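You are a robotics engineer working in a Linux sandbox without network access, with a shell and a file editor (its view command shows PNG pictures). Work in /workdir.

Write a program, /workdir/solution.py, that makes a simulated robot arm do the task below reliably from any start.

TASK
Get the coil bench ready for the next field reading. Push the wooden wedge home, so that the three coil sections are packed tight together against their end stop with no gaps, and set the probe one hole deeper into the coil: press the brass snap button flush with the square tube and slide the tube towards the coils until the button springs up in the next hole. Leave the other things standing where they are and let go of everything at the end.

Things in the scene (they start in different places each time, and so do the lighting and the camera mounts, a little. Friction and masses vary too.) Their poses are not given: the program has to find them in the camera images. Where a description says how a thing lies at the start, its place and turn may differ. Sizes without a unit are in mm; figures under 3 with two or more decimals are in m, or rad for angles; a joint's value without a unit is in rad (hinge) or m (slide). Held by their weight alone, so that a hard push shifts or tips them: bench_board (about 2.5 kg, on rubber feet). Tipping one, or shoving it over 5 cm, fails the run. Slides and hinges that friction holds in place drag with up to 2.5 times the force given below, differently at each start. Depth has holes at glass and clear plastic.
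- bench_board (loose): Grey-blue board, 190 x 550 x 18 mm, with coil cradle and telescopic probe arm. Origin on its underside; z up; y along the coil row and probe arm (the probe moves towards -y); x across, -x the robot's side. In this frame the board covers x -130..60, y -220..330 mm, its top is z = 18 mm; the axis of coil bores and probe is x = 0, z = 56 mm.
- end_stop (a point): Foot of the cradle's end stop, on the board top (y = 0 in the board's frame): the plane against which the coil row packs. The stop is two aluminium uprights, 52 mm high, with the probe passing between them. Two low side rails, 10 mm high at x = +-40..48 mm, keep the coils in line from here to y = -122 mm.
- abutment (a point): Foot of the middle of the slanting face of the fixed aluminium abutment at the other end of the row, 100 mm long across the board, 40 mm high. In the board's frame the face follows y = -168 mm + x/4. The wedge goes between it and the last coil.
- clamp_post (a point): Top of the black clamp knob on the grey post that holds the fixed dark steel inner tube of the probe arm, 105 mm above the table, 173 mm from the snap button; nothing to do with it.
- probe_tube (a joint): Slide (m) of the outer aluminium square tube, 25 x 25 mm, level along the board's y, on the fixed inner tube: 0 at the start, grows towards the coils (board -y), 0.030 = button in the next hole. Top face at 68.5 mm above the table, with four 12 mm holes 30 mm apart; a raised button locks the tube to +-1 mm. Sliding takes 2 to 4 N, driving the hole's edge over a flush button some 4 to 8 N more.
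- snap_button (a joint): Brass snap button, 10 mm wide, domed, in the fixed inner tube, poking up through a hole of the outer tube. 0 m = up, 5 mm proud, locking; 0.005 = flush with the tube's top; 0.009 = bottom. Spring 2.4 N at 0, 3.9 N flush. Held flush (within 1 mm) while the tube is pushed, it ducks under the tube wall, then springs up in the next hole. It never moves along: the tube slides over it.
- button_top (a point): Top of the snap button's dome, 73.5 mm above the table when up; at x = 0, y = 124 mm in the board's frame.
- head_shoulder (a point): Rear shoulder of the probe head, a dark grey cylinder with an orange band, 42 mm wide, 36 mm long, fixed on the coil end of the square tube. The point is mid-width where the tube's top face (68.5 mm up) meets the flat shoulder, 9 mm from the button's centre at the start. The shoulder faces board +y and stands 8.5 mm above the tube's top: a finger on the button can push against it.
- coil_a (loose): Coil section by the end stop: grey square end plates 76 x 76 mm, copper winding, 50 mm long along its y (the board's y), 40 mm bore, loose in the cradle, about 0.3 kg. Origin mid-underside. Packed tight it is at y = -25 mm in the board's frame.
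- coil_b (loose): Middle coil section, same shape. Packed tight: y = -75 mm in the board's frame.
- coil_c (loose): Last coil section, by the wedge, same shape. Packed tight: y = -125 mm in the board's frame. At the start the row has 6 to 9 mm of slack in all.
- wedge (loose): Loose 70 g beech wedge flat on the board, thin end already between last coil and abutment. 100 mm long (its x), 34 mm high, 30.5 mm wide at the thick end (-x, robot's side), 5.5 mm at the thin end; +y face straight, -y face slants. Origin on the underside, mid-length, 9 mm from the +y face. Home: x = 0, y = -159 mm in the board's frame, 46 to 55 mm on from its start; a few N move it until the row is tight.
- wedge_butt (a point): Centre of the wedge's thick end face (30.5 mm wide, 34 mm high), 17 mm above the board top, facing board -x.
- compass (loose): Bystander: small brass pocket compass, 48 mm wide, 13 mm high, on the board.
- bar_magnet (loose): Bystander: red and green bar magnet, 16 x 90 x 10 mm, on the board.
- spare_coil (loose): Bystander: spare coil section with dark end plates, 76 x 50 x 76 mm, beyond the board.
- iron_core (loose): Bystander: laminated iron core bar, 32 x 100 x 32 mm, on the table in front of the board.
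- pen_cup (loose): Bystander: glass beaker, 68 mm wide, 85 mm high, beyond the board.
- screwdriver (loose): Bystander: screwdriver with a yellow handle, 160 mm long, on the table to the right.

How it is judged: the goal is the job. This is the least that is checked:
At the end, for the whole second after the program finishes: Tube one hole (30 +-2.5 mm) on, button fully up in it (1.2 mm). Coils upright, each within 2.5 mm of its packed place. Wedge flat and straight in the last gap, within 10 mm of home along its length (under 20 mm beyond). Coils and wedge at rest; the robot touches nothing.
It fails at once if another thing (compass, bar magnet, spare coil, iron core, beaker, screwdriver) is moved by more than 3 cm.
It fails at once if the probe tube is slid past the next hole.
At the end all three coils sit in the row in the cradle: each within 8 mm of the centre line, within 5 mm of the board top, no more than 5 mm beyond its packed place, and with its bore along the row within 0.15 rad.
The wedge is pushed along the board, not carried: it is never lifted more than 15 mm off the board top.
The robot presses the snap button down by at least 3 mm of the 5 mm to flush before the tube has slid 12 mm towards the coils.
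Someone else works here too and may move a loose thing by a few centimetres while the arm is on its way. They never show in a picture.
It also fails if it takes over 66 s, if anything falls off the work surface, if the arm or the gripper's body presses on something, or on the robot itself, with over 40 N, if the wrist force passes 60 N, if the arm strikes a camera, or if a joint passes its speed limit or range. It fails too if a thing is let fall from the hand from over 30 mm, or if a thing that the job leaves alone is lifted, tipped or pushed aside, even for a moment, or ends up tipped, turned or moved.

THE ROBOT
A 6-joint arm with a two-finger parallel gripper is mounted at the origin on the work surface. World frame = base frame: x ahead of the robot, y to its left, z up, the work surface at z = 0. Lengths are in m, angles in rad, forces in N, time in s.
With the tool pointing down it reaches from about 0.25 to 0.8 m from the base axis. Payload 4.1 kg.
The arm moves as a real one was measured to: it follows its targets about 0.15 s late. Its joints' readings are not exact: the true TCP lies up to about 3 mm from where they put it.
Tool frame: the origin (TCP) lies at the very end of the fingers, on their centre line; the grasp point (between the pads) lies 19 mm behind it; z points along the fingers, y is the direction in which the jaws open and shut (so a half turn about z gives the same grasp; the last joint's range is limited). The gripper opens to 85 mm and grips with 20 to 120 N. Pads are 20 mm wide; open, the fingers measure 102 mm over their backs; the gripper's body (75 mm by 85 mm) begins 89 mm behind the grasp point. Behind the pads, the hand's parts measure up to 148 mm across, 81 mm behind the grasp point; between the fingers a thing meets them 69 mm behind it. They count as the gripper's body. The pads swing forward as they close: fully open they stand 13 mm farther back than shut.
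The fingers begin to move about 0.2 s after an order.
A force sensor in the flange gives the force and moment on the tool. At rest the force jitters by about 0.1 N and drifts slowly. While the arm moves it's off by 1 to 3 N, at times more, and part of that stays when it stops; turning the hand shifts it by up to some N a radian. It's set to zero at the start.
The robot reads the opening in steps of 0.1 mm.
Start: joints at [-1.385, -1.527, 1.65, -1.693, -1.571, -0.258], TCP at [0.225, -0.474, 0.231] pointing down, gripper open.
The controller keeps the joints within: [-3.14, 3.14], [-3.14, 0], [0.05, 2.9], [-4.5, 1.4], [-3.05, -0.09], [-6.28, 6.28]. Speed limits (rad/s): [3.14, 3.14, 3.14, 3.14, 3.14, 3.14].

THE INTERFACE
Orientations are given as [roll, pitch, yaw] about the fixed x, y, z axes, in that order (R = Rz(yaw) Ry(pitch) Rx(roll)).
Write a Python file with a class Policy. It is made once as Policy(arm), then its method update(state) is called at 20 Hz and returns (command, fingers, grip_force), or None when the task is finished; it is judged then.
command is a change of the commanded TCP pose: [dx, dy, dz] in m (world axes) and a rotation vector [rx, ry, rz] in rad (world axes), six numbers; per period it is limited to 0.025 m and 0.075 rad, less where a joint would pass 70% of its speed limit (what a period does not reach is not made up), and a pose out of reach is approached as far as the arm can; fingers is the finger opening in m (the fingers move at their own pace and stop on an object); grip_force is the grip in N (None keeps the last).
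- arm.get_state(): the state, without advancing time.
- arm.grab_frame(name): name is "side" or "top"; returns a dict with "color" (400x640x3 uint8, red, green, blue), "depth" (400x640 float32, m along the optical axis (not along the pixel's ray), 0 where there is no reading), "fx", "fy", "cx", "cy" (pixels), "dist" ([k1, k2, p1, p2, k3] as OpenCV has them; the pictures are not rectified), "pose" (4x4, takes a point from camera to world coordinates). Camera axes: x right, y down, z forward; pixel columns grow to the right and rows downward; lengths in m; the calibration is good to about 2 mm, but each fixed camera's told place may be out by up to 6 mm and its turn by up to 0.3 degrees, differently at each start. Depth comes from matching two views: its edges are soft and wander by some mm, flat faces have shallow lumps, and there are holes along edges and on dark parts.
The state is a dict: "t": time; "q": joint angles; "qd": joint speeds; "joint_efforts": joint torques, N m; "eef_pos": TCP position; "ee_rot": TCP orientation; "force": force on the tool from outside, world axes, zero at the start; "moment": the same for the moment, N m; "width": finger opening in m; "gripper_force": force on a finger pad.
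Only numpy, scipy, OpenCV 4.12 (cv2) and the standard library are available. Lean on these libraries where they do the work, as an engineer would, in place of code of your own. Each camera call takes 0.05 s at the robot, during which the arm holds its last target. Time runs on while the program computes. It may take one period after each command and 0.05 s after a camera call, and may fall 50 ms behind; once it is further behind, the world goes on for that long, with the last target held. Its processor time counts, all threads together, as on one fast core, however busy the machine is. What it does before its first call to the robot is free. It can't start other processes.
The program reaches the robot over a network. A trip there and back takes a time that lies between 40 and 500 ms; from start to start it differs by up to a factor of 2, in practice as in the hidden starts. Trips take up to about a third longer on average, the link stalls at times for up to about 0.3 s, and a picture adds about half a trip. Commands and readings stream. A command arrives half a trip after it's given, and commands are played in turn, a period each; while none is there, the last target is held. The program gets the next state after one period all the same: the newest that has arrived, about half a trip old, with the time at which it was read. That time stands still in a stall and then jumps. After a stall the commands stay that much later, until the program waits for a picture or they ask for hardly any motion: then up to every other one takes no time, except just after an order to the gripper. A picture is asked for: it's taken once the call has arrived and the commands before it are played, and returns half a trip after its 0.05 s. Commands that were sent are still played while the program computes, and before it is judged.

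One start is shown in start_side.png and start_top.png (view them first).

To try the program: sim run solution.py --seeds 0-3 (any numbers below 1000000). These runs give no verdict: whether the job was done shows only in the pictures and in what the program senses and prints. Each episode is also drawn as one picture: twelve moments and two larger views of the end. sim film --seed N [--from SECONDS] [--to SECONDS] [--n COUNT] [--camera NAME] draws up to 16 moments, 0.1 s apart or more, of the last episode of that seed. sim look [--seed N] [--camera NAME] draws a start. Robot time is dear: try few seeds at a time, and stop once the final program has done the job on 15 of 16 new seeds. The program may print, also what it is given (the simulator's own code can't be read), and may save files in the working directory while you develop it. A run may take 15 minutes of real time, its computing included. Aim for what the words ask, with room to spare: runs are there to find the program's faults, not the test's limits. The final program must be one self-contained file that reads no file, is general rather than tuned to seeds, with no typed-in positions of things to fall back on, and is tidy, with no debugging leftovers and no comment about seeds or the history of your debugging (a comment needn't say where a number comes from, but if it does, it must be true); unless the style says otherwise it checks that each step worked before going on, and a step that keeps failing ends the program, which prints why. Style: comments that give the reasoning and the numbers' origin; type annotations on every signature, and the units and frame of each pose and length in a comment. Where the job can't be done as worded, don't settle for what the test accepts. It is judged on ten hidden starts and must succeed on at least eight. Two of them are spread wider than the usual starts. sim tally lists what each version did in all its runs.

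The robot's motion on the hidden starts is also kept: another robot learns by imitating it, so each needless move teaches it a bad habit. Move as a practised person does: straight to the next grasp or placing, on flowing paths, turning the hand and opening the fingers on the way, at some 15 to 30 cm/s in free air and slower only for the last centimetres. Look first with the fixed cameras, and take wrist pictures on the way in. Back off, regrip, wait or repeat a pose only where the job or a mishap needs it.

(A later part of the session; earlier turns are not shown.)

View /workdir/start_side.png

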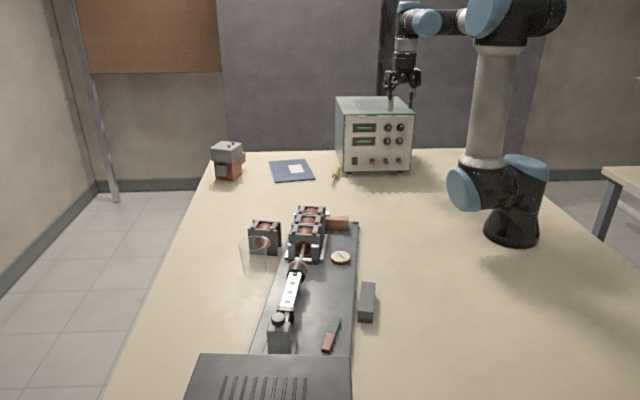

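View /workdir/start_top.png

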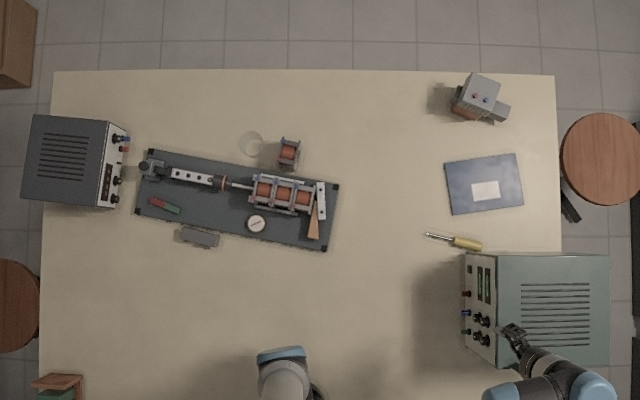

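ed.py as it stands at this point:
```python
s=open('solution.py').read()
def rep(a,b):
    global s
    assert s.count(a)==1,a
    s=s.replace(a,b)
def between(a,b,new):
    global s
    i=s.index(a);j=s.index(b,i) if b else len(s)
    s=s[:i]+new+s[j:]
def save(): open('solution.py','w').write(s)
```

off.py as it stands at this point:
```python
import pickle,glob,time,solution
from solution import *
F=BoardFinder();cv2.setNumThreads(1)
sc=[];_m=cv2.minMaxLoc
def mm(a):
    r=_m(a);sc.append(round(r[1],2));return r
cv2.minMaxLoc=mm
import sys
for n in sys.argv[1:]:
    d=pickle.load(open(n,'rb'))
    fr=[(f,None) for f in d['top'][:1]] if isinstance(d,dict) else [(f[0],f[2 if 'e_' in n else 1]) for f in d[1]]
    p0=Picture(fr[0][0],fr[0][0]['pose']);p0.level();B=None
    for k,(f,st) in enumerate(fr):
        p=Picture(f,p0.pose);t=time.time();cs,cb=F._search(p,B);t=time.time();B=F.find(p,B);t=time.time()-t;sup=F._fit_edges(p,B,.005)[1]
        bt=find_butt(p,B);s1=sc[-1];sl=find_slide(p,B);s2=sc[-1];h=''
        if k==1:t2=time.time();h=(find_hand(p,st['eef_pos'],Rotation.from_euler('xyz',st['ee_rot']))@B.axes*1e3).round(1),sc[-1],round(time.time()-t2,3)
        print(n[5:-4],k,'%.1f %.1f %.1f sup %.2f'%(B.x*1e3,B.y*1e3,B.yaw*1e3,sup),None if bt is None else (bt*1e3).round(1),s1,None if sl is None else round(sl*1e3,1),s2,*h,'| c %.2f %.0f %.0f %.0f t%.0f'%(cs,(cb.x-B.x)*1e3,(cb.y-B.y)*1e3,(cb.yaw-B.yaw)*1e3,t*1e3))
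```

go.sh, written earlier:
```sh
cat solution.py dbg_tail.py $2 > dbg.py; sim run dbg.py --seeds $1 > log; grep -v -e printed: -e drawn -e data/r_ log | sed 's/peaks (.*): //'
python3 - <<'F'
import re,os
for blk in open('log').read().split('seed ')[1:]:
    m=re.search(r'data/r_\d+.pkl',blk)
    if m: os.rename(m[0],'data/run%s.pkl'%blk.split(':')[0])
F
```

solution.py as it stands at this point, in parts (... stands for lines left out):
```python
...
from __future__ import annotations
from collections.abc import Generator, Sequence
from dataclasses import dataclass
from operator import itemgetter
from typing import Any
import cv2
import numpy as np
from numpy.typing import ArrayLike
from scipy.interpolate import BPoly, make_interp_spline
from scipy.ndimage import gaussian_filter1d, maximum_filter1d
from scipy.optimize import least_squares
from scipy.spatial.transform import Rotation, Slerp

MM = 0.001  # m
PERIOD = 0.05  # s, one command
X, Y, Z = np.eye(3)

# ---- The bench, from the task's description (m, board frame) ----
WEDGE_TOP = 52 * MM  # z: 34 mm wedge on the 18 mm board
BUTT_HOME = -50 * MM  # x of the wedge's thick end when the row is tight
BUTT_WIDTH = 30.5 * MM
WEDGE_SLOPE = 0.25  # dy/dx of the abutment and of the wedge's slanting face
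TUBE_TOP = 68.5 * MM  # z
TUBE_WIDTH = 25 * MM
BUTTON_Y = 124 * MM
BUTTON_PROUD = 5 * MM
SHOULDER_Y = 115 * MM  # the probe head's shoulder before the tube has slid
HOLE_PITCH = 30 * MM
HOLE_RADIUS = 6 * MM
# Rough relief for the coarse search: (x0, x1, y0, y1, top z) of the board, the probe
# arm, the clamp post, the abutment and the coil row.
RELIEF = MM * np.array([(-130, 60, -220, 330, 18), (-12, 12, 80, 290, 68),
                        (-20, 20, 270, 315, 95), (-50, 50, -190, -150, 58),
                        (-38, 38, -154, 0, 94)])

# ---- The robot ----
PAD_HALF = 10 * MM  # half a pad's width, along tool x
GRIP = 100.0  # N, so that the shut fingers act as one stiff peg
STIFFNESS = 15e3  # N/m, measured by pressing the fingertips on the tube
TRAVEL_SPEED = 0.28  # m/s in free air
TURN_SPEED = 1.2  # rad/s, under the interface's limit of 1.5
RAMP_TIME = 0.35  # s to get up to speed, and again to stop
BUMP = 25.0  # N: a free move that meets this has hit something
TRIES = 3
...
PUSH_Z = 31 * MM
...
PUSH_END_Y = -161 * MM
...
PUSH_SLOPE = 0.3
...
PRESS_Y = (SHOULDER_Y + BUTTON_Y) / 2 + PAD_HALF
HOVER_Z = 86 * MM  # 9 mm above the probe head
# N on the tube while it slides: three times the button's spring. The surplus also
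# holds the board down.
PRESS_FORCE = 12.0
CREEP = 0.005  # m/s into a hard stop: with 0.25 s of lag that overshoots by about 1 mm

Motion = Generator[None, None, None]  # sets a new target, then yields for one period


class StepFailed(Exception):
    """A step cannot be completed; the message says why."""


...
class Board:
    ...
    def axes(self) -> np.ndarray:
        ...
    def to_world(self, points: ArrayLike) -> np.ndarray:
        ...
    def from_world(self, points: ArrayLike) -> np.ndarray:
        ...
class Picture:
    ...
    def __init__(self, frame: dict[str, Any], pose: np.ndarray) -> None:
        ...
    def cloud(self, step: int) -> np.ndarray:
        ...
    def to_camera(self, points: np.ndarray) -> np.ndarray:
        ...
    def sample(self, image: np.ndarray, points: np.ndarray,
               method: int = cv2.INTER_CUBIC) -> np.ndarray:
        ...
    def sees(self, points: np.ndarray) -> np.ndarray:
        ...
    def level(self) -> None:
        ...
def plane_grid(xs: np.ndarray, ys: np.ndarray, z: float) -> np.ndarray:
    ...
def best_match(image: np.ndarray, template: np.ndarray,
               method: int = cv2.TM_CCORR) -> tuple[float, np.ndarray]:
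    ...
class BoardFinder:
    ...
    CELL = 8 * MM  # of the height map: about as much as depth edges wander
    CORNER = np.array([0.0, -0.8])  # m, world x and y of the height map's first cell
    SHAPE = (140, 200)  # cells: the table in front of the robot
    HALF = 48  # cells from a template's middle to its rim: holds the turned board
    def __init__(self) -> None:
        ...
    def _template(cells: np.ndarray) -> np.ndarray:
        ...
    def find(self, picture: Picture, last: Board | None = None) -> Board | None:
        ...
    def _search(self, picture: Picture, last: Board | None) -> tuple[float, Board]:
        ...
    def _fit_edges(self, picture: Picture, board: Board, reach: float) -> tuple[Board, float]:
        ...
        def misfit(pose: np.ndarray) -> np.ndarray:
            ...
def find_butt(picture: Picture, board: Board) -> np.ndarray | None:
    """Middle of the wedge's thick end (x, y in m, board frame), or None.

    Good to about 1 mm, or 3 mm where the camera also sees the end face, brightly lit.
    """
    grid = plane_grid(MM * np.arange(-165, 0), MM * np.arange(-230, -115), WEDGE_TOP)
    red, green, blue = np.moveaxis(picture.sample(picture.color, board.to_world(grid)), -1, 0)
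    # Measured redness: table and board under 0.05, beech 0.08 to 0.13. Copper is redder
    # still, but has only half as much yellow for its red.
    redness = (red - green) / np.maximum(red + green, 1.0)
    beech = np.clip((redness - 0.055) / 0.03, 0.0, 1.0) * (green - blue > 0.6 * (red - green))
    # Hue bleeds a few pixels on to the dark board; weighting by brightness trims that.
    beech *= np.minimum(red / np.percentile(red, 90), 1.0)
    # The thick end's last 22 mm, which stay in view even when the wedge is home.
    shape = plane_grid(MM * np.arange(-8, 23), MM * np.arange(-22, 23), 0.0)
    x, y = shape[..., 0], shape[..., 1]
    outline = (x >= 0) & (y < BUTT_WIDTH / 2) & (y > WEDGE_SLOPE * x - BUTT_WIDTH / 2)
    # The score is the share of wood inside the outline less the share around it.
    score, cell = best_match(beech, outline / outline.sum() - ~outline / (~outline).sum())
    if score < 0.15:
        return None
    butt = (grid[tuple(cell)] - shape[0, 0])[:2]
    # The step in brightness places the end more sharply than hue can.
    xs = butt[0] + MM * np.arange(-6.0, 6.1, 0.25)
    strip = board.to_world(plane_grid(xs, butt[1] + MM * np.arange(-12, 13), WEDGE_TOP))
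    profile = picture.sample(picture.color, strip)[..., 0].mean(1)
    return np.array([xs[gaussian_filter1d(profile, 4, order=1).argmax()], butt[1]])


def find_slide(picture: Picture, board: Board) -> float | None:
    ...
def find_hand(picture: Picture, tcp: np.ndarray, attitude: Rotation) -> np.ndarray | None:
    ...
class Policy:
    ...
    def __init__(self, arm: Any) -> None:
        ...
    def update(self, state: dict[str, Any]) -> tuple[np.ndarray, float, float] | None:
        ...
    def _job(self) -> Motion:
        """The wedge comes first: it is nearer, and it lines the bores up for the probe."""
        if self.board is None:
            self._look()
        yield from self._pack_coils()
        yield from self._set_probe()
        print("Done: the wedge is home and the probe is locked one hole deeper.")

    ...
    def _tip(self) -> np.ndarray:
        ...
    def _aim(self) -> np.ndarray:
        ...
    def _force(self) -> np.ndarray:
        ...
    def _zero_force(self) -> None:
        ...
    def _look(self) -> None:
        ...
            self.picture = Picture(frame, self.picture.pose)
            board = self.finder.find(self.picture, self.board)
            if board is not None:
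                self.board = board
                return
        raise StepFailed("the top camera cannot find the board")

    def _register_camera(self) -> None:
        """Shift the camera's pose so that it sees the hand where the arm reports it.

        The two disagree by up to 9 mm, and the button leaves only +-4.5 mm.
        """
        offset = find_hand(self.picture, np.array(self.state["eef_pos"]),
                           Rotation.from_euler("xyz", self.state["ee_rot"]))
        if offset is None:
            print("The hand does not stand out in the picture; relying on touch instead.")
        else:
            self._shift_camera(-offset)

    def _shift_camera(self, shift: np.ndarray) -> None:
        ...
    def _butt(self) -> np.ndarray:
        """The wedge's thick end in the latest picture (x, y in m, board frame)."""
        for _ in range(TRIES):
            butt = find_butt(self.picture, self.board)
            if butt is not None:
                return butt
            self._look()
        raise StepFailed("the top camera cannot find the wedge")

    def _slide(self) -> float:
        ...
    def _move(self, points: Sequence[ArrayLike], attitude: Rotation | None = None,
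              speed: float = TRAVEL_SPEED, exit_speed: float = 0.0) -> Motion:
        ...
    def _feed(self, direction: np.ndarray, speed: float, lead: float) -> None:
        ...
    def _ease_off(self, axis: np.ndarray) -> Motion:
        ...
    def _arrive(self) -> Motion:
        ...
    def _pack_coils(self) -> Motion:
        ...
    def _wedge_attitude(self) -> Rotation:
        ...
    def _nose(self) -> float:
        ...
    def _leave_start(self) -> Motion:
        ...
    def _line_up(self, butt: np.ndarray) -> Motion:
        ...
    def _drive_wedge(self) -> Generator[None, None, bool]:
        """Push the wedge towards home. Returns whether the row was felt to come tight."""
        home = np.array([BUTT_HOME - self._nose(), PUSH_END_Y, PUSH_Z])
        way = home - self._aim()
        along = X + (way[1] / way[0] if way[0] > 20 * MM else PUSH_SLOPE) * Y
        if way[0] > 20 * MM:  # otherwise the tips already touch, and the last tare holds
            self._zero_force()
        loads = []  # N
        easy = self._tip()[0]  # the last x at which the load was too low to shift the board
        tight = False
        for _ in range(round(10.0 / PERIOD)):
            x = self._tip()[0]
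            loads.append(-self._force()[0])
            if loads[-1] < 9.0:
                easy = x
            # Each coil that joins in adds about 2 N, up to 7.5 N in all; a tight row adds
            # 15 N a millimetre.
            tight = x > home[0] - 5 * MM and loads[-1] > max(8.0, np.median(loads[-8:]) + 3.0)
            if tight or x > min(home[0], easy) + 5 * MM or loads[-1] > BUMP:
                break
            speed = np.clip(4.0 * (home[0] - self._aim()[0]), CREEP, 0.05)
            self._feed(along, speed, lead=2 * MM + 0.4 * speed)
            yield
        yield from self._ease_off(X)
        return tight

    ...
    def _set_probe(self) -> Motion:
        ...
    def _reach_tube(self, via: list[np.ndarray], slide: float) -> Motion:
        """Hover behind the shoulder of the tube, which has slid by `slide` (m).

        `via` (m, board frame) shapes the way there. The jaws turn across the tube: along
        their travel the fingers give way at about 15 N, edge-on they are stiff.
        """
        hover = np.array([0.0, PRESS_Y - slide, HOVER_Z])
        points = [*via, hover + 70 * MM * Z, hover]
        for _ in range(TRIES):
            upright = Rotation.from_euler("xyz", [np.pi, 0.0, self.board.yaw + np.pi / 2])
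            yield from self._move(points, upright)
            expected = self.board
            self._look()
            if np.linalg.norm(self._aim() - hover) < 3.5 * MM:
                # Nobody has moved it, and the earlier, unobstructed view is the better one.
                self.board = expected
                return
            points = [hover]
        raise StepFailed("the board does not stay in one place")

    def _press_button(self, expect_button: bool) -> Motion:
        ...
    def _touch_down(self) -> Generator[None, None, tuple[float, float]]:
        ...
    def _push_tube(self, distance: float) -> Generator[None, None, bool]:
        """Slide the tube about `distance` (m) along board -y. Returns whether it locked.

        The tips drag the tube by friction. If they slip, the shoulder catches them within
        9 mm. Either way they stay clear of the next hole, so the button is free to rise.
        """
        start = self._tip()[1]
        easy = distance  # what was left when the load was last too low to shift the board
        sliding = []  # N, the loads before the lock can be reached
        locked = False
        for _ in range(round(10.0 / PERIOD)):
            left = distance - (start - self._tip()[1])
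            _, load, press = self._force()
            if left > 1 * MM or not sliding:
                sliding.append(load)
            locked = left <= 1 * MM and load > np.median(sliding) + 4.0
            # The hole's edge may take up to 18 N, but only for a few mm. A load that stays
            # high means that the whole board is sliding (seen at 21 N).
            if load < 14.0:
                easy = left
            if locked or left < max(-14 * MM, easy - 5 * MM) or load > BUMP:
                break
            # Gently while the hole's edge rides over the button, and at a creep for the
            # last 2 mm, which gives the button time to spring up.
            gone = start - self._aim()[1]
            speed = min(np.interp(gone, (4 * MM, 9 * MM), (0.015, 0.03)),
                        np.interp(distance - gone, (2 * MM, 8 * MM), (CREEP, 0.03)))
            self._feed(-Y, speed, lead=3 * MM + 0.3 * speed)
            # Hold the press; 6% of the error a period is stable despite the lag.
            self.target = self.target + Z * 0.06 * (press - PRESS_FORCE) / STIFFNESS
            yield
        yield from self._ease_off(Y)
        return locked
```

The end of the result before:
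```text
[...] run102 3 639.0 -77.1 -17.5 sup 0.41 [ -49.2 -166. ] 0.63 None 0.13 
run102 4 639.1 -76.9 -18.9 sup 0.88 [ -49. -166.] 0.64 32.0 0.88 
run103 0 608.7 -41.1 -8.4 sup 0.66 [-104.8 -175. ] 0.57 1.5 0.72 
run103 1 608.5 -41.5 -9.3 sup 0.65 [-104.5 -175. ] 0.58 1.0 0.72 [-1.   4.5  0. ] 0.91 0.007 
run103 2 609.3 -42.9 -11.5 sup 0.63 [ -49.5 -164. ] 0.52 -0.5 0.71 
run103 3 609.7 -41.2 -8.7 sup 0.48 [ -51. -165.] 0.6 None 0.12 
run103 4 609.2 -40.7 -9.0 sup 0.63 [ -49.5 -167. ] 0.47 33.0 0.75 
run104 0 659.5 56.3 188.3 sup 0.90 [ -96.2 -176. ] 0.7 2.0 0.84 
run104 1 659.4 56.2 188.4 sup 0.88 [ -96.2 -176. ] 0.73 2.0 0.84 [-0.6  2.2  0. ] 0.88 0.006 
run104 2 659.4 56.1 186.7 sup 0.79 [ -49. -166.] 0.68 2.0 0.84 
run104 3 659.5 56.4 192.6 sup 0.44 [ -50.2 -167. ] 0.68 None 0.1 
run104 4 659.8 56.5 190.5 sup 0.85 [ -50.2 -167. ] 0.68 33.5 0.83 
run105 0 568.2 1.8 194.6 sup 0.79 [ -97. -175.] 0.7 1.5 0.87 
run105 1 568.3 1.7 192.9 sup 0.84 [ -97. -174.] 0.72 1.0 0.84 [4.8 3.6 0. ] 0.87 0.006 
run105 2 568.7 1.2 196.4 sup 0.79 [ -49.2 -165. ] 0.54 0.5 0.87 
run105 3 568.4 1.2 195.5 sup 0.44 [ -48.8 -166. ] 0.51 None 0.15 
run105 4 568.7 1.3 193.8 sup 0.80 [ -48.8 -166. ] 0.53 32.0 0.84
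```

```bash
cd /workdir; python3 - <<'E'
from ed import *
between("    # Measured redness","    # Hue bleeds",'''    # Measured redness: board 0, table 0.04, beech 0.08 to 0.13. Counting it from the
    # table's (the grid's first 30 mm) takes out the lamps' tint. Copper is redder still,
    # but has only half as much yellow for its red.
    table = np.sum((red - green)[:30]) / np.sum((red + green)[:30])
    redness = (red - green) / np.maximum(red + green, 1.0) - table
    beech = np.clip((redness - 0.013) / 0.03, 0.0, 1.0) * (green - blue > 0.6 * (red - green))
''')
rep('''    def _register_camera(''','''    def _look_again(self) -> bool:
        """Take a new picture. Returns whether the board has moved since the last one.

        Shadows shift the fit by up to 2 mm, so a smaller change than 3.5 mm at the button
        keeps the earlier pose, against which the tube was measured.
        """
        earlier, button = self.board, BUTTON_Y * Y
        self._look()
        moved = np.linalg.norm(self.board.to_world(button) - earlier.to_world(button)) > 3.5 * MM
        if not moved:
            self.board = earlier
        return bool(moved)

    def _register_camera(''')
between("            expected = self.board","            points = [hover]",'''            if not self._look_again():
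                return
''')
rep('''            self._look()
            slide = ''','''            self._look_again()
            slide = ''')
rep("The two disagree by up to 9 mm, and","The two can disagree by 6 mm and more, and")
rep("# ---- The bench, from the task's description (m, board frame) ----","# ---- The bench (m, board frame): from the task's description, unless stated ----")
rep("the abutment and the coil row.","the abutment and the coil row. The arm's length and the\n# outlines of the post and the abutment are estimated from pictures.")
rep("Motion = Generator[None, None, None]","Motion = Generator[None, None, None]")
rep("        return tight\n","        return bool(tight)\n");rep("        return locked\n","        return bool(locked)\n")
save()
E
sed -n '/# ---- moving/,$p' solution.py; python3 off.py data/s*.pkl data/run10[0-5].pkl | cut -d' ' -f1,2,8-| sed 's/\] \([0-9.]*\).*/] \1/' | paste - - - -; sh go.sh 200-207
```

```text
    # ---- moving
    def _move(self, points: Sequence[ArrayLike], attitude: Rotation | None = None,
              speed: float = TRAVEL_SPEED, exit_speed: float = 0.0) -> Motion:
        """Follow the Bezier curve from the target over `points` (m, board frame).

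        The hand turns to `attitude` (tool to world) on the way. `speed` (m/s) is the
        peak; with an `exit_speed` (m/s) the move flows on into the next one.
        """
        controls = np.vstack([self.target, self.board.to_world(points)])
        curve = BPoly(controls[:, None], [0.0, 1.0])(np.linspace(0.0, 1.0, 100))
        run = np.r_[0.0, np.cumsum(np.linalg.norm(np.diff(curve, axis=0), axis=1) + 1e-9)]
        path = make_interp_spline(run / run[-1], curve, k=1)
        end = self.attitude if attitude is None else attitude
        turning = Slerp([0.0, 1.0], Rotation.concatenate([self.attitude, end]))
        angle = (end * self.attitude.inv()).magnitude()
        # A steady speed, smoothed by a Hann window so that it starts and ends gently.
        cruise = int(np.ceil(max(run[-1] / speed, angle / TURN_SPEED) / PERIOD))
        ramp = np.hanning(round(RAMP_TIME / PERIOD) + 2)[1:-1]
        steps = np.convolve(np.full(cruise, run[-1] / cruise), ramp / ramp.sum())
        steps[cruise:] = np.maximum(steps[cruise:], exit_speed * PERIOD)
        progress = np.cumsum(steps)
        limit = BUMP + np.linalg.norm(self.forces[-1])  # N; it may start in contact
        for share in progress / progress[-1]:
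            if np.linalg.norm(self.forces[-1]) > limit:
                self.target = np.array(self.state["eef_pos"])
                yield
                raise StepFailed("the hand ran into something")
            self.target, self.attitude = path(share), turning(share)
            yield

    def _feed(self, direction: np.ndarray, speed: float, lead: float) -> None:
        """Advance the target for one period along `direction` (board axes) at `speed` (m/s).

        It stops `lead` (m) ahead of the measured TCP. That bounds the force to about
        lead x STIFFNESS, however late the link delivers the readings.
        """
        unit = self.board.axes @ direction / np.linalg.norm(direction)
        room = lead - (self.target - self.state["eef_pos"]) @ unit
        self.target = self.target + unit * np.clip(room, 0.0, speed * PERIOD)

    def _ease_off(self, axis: np.ndarray) -> Motion:
        """Stop pushing along a board axis: take the target back to the measured TCP."""
        unit = self.board.axes @ axis
        self.target = self.target - unit * ((self.target - self.state["eef_pos"]) @ unit)
        yield

    def _arrive(self) -> Motion:
        """Let the lagging arm come within 4 mm of its target, with the fingers shut."""
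        for _ in range(round(3.0 / PERIOD)):
            near = np.linalg.norm(self.target - self.state["eef_pos"]) < 4 * MM
            if near and self.state["width"] < 1 * MM:
                return
            yield
        raise StepFailed("the hand does not reach its target with the fingers shut")

    # ---- the wedge
    def _pack_coils(self) -> Motion:
        """Push the wedge until the row is tight, and check that it is home."""
        yield from self._leave_start()
        # The last look before touching anything: things may have been moved meanwhile.
        self._look()
        self._register_camera()
        butt = self._butt()
        failures = stops = 0
        while failures < TRIES:
            yield from self._line_up(butt)
            stops += yield from self._drive_wedge()
            self._look()
            before, butt = butt, self._butt()
            # The more often the stop was felt, the more error is put down to the picture.
            # Even 5 mm of the wedge's travel is only 1.25 mm along the row.
            if BUTT_HOME - butt[0] < (1 * MM, 2.5 * MM, 5 * MM)[min(stops, 2)]:
                return
            if butt[0] - before[0] < 3 * MM:  # a stiff wedge that still moves may go on
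                failures += 1
        yield from self._move([self._aim() + MM * np.array([-30, 0, 30])])
        raise StepFailed(f"the wedge sticks {(BUTT_HOME - butt[0]) / MM:.0f} mm short of home")

    def _wedge_attitude(self) -> Rotation:
        """Tool to world for the wedge: pad edges forward, leaning back to the robot.

        The lean keeps the hand's links off the coils. At 0.4 rad to the camera's line of
        sight it also leaves the wedge in view; more would fold the elbow to its limit.
        """
        camera = self.board.from_world(self.picture.pose[:3, 3])
        lean = 0.4 + np.arctan2(BUTT_HOME - camera[0], camera[2])
        return Rotation.from_euler("xyz", [np.pi, -np.clip(lean, 0.3, 0.5), self.board.yaw])

    def _nose(self) -> float:
        """How far the leaning fingertips' front edge is ahead of the TCP (m, board x)."""
        return PAD_HALF * self.attitude.apply(X) @ self.board.axes[:, 0]

    def _leave_start(self) -> Motion:
        """Swing over to just behind and above the wedge, shutting the fingers on the way."""
        x, y = self._butt()
        start = self.target
        # The tips start barely above an instrument, so the curve sets off upwards, and
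        # the fingers, which grow 13 mm longer as they shut, wait until it has risen.
        # It ends 23 mm above the wedge's top: safe even if the board has been moved.
        hover = np.array([x - 35 * MM, y, WEDGE_TOP + 23 * MM])
        above = np.array([x - 45 * MM, y, start[2] + 30 * MM])
        rise = 0.8 * self._aim() + 0.2 * above + 70 * MM * Z
        for _ in self._move([rise, above, hover], self._wedge_attitude()):
            if self.target[2] > start[2] + 15 * MM:
                self.opening = 0.0
            yield
        yield from self._arrive()

    def _line_up(self, butt: np.ndarray) -> Motion:
        """Swoop to 8 mm behind the wedge's end, `butt` (x, y in m, board frame)."""
        y = PUSH_END_Y + PUSH_SLOPE * (butt[0] - BUTT_HOME)
        y = np.clip(y, butt[1] - 7 * MM, butt[1] + 7 * MM)  # both pads on the end face
        touch = np.array([butt[0] - self._nose(), y, PUSH_Z])
        if np.linalg.norm(self._aim() - touch) < 8 * MM:
            return  # still there from the previous push
        along = X + PUSH_SLOPE * Y
        points = [touch - 25 * MM * along, touch - 8 * MM * along]
        if self._aim()[0] > points[-1][0]:  # beside or over the wedge: go back above it
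            points = [(*point[:2], 90 * MM) for point in (self._aim(), points[0])] + points
        yield from self._move(points, self._wedge_attitude(), speed=0.15, exit_speed=0.05)

    def _drive_wedge(self) -> Generator[None, None, bool]:
        """Push the wedge towards home. Returns whether the row was felt to come tight."""
        home = np.array([BUTT_HOME - self._nose(), PUSH_END_Y, PUSH_Z])
        way = home - self._aim()
        along = X + (way[1] / way[0] if way[0] > 20 * MM else PUSH_SLOPE) * Y
        if way[0] > 20 * MM:  # otherwise the tips already touch, and the last tare holds
            self._zero_force()
        loads = []  # N
        easy = self._tip()[0]  # the last x at which the load was too low to shift the board
        tight = False
        for _ in range(round(10.0 / PERIOD)):
            x = self._tip()[0]
            loads.append(-self._force()[0])
            if loads[-1] < 9.0:
                easy = x
            # Each coil that joins in adds about 2 N, up to 7.5 N in all; a tight row adds
            # 15 N a millimetre.
            tight = x > home[0] - 5 * MM and loads[-1] > max(8.0, np.median(loads[-8:]) + 3.0)
            if tight or x > min(home[0], easy) + 5 * MM or loads[-1] > BUMP:
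                break
            speed = np.clip(4.0 * (home[0] - self._aim()[0]), CREEP, 0.05)
            self._feed(along, speed, lead=2 * MM + 0.4 * speed)
            yield
        yield from self._ease_off(X)
        return bool(tight)

    # ---- the probe
    def _set_probe(self) -> Motion:
        """Press the button, slide the tube to the next hole, withdraw and check."""
        unslid = self._slide()  # the picture's reading for no slide, within 2 mm of zero
        slide = 0.0  # m along board -y since the start
        # Back out of the wedge's corner and arch over the 94 mm high coils.
        via = [self._aim() + MM * np.array([-45, 0, 70]), MM * np.array([-90, -90, 190])]
        for _ in range(TRIES):
            yield from self._reach_tube(via, unslid + slide)
            yield from self._press_button(expect_button=slide < 4 * MM)
            locked = yield from self._push_tube(HOLE_PITCH - slide)
            # Up off the tube, then far enough back that the wrist no longer hides it.
            aim = self._aim()
            yield from self._move([aim + MM * np.array([0, 5, 60]),
                                   aim + MM * np.array([-140, 5, 80])])
            self._look_again()
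            slide = self._slide() - unslid
            # The button leaves +-1 mm of play and the picture errs by 1 to 2 mm. With the
            # lock felt, the picture has only to show that it is the right hole.
            if abs(slide - HOLE_PITCH) <= (4 * MM if locked else 2 * MM):
                return
            if slide > HOLE_PITCH:
                break
            via = []
        raise StepFailed(f"the tube has slid {slide / MM:.0f} mm and is not in its next hole")

    def _reach_tube(self, via: list[np.ndarray], slide: float) -> Motion:
        """Hover behind the shoulder of the tube, which has slid by `slide` (m).

        `via` (m, board frame) shapes the way there. The jaws turn across the tube: along
        their travel the fingers give way at about 15 N, edge-on they are stiff.
        """
        hover = np.array([0.0, PRESS_Y - slide, HOVER_Z])
        points = [*via, hover + 70 * MM * Z, hover]
        for _ in range(TRIES):
            upright = Rotation.from_euler("xyz", [np.pi, 0.0, self.board.yaw + np.pi / 2])
            yield from self._move(points, upright)
            if not self._look_again():
                return
            points = [hover]
        raise StepFailed("the board does not stay in one place")

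    def _press_button(self, expect_button: bool) -> Motion:
        """Press down until the tips lie on the tube, which holds the button flush.

        The pads are wider than the hole, so they cannot push the button too far.
        """
        for _ in range(TRIES):
            height, spring = yield from self._touch_down()
            if height > TUBE_TOP + 5.5 * MM:  # on the head, which stands 8.5 mm higher
                shift = 6 * MM
            elif expect_button and spring < 1.2:  # behind the button: its spring gives 3 N
                shift = -6 * MM
            else:
                return
            x, y, _ = self._aim()
            yield from self._move([(x, y, HOVER_Z), (x, y + shift, HOVER_Z)], speed=0.1)
            self._shift_camera(shift * self.board.axes @ Y)  # keep what the touch has taught
            yield from self._arrive()
        raise StepFailed("the fingertips cannot find the snap button")

    def _touch_down(self) -> Generator[None, None, tuple[float, float]]:
        """Lower the tips onto something hard.

        Returns the TCP's height there (m) and the soft force (N) met just above it.
        """
        trace = []  # (height in m, load in N)
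        flush = TUBE_TOP - 1 * MM  # where the hard stop is expected at the latest
        touched = False
        for period in range(round(10.0 / PERIOD)):
            if period <= 5:  # the readings still show the hand at rest, in free air
                self._zero_force()
            height = self._tip()[2]
            _, rub, load = self._force()
            trace.append((height, load))
            if load > 9.0:  # well over the button's 3.9 N plus any rubbing
                rise, loads = (np.array(trace) - (height, 0.0)).T
                soft = loads[(rise > 1 * MM) & (rise < 4 * MM)]
                free = loads[(rise > 6 * MM) & (rise < 11 * MM)]
                if soft.size == 0 or free.size == 0:
                    return height, 0.0
                return height, np.median(soft) - np.median(free)
            if not touched and load > 1.5 and height < TUBE_TOP + 10 * MM:
                touched, flush = True, height - BUTTON_PROUD
            z = self._aim()[2]
            speed = np.interp(z - TUBE_TOP, (10 * MM, 14 * MM), (0.009, 0.025))
            # Near the stop the lead shrinks to what adds 10 N, so there is no knock.
            self._feed(-Z, speed, 0.3 * speed if z > flush else (load + 10.0) / STIFFNESS)
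            # If the pads rub on the shoulder, give way, or that would pass for the stop.
            if touched and rub > 1.5:
                self.target = self.target + self.board.axes @ Y * 0.3 * rub / STIFFNESS
            if height < TUBE_TOP - 6 * MM:
                break
            yield
        yield from self._move([(*self._aim()[:2], HOVER_Z)], speed=0.1)
        raise StepFailed("the fingertips did not meet the probe tube")

    def _push_tube(self, distance: float) -> Generator[None, None, bool]:
        """Slide the tube about `distance` (m) along board -y. Returns whether it locked.

        The tips drag the tube by friction. If they slip, the shoulder catches them within
        9 mm. Either way they stay clear of the next hole, so the button is free to rise.
        """
        start = self._tip()[1]
        easy = distance  # what was left when the load was last too low to shift the board
        sliding = []  # N, the loads before the lock can be reached
        locked = False
        for _ in range(round(10.0 / PERIOD)):
            left = distance - (start - self._tip()[1])
            _, load, press = self._force()
            if left > 1 * MM or not sliding:
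                sliding.append(load)
            locked = left <= 1 * MM and load > np.median(sliding) + 4.0
            # The hole's edge may take up to 18 N, but only for a few mm. A load that stays
            # high means that the whole board is sliding (seen at 21 N).
            if load < 14.0:
                easy = left
            if locked or left < max(-14 * MM, easy - 5 * MM) or load > BUMP:
                break
            # Gently while the hole's edge rides over the button, and at a creep for the
            # last 2 mm, which gives the button time to spring up.
            gone = start - self._aim()[1]
            speed = min(np.interp(gone, (4 * MM, 9 * MM), (0.015, 0.03)),
                        np.interp(distance - gone, (2 * MM, 8 * MM), (CREEP, 0.03)))
            self._feed(-Y, speed, lead=3 * MM + 0.3 * speed)
            # Hold the press; 6% of the error a period is stable despite the lag.
            self.target = self.target + Z * 0.06 * (press - PRESS_FORCE) / STIFFNESS
            yield
        yield from self._ease_off(Y)
        return bool(locked)
s0 0 [-104.8 -176. ] 0.72	s1 0 [-103.8 -173. ] 0.74	s10 0 [-103.5 -174. ] 0.69	s11 0 [-102.5 -176. ] 0.6
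s2 0 [ -96.2 -175. ] 0.66	s3 0 [-101.8 -175. ] 0.67	s4 0 [ -95.8 -176. ] 0.58	s5 0 [-102. -174.] 0.7
s6 0 [-104.5 -174. ] 0.6	s7 0 [ -95. -174.] 0.71	s8 0 [-102.3 -176. ] 0.62	s9 0 [-102.8 -174. ] 0.66
run100 0 [-103. -175.] 0.71	run100 1 [-103.5 -175. ] 0.72	run100 2 [ -49. -164.] 0.71	run100 3 [ -50.5 -164. ] 0.76
run100 4 [ -50. -164.] 0.63	run101 0 [ -98.5 -177. ] 0.71	run101 1 [ -98.5 -177. ] 0.72	run101 2 [ -48.2 -168. ] 0.65
run101 3 [ -49. -167.] 0.66	run101 4 [ -49.5 -167. ] 0.67	run102 0 [ -98.8 -176. ] 0.68	run102 1 [ -99. -175.] 0.68
run102 2 [ -48.7 -166. ] 0.63	run102 3 [ -49.2 -166. ] 0.63	run102 4 [ -49. -166.] 0.64	run103 0 [-104.8 -174. ] 0.57
run103 1 [-104.5 -174. ] 0.58	run103 2 [ -49.5 -164. ] 0.52	run103 3 [ -51. -165.] 0.61	run103 4 [ -49.5 -166. ] 0.48
run104 0 [ -96.2 -176. ] 0.71	run104 1 [ -96.2 -175. ] 0.73	run104 2 [ -49. -166.] 0.68	run104 3 [ -50.2 -167. ] 0.68
run104 4 [ -50.2 -167. ] 0.68	run105 0 [ -97. -175.] 0.7	run105 1 [ -96.8 -175. ] 0.73	run105 2 [ -49.2 -166. ] 0.55
run105 3 [ -48.8 -166. ] 0.53	run105 4 [ -48.8 -166. ] 0.54		
seed 200: ran (14.32 s, 0.37 s of it while the program computed)
  {'wrist_N': 19.51, 'joint_speed': 0.34}
    Done: the wedge is home and the probe is locked one hole deeper.
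seed 201: ran (15.97 s, 0.38 s of it while the program computed)
  {'wrist_N': 17.95, 'joint_speed': 0.37}
    Done: the wedge is home and the probe is locked one hole deeper.
seed 202: ran (14.67 s, 0.37 s of it while the program computed)
  {'wrist_N': 23.57, 'joint_speed': 0.32}
    Done: the wedge is home and the probe is locked one hole deeper.
seed 203: ran (15.7 s, 0.37 s of it while the program computed)
  {'wrist_N': 17.28, 'joint_speed': 0.38}
    Done: the wedge is home and the probe is locked one hole deeper.
seed 204: ran (14.99 s, 0.35 s of it while the program computed)
  {'wrist_N': 18.22, 'joint_speed': 0.37}
    Done: the wedge is home and the probe is locked one hole deeper.
seed 205: ran (15.92 s, 0.38 s of it while the program computed)
  {'wrist_N': 18.71, 'joint_speed': 0.37}
    Done: the wedge is home and the probe is locked one hole deeper.
seed 206: ran (14.91 s, 0.38 s of it while the program computed)
  {'wrist_N': 18.05, 'joint_speed': 0.38}
    Done: the wedge is home and the probe is locked one hole deeper.
seed 207: ran (14.87 s, 0.38 s of it while the program computed)
  {'wrist_N': 21.79, 'joint_speed': 0.36}
    Done: the wedge is home and the probe is locked one hole deeper.
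8 run
```

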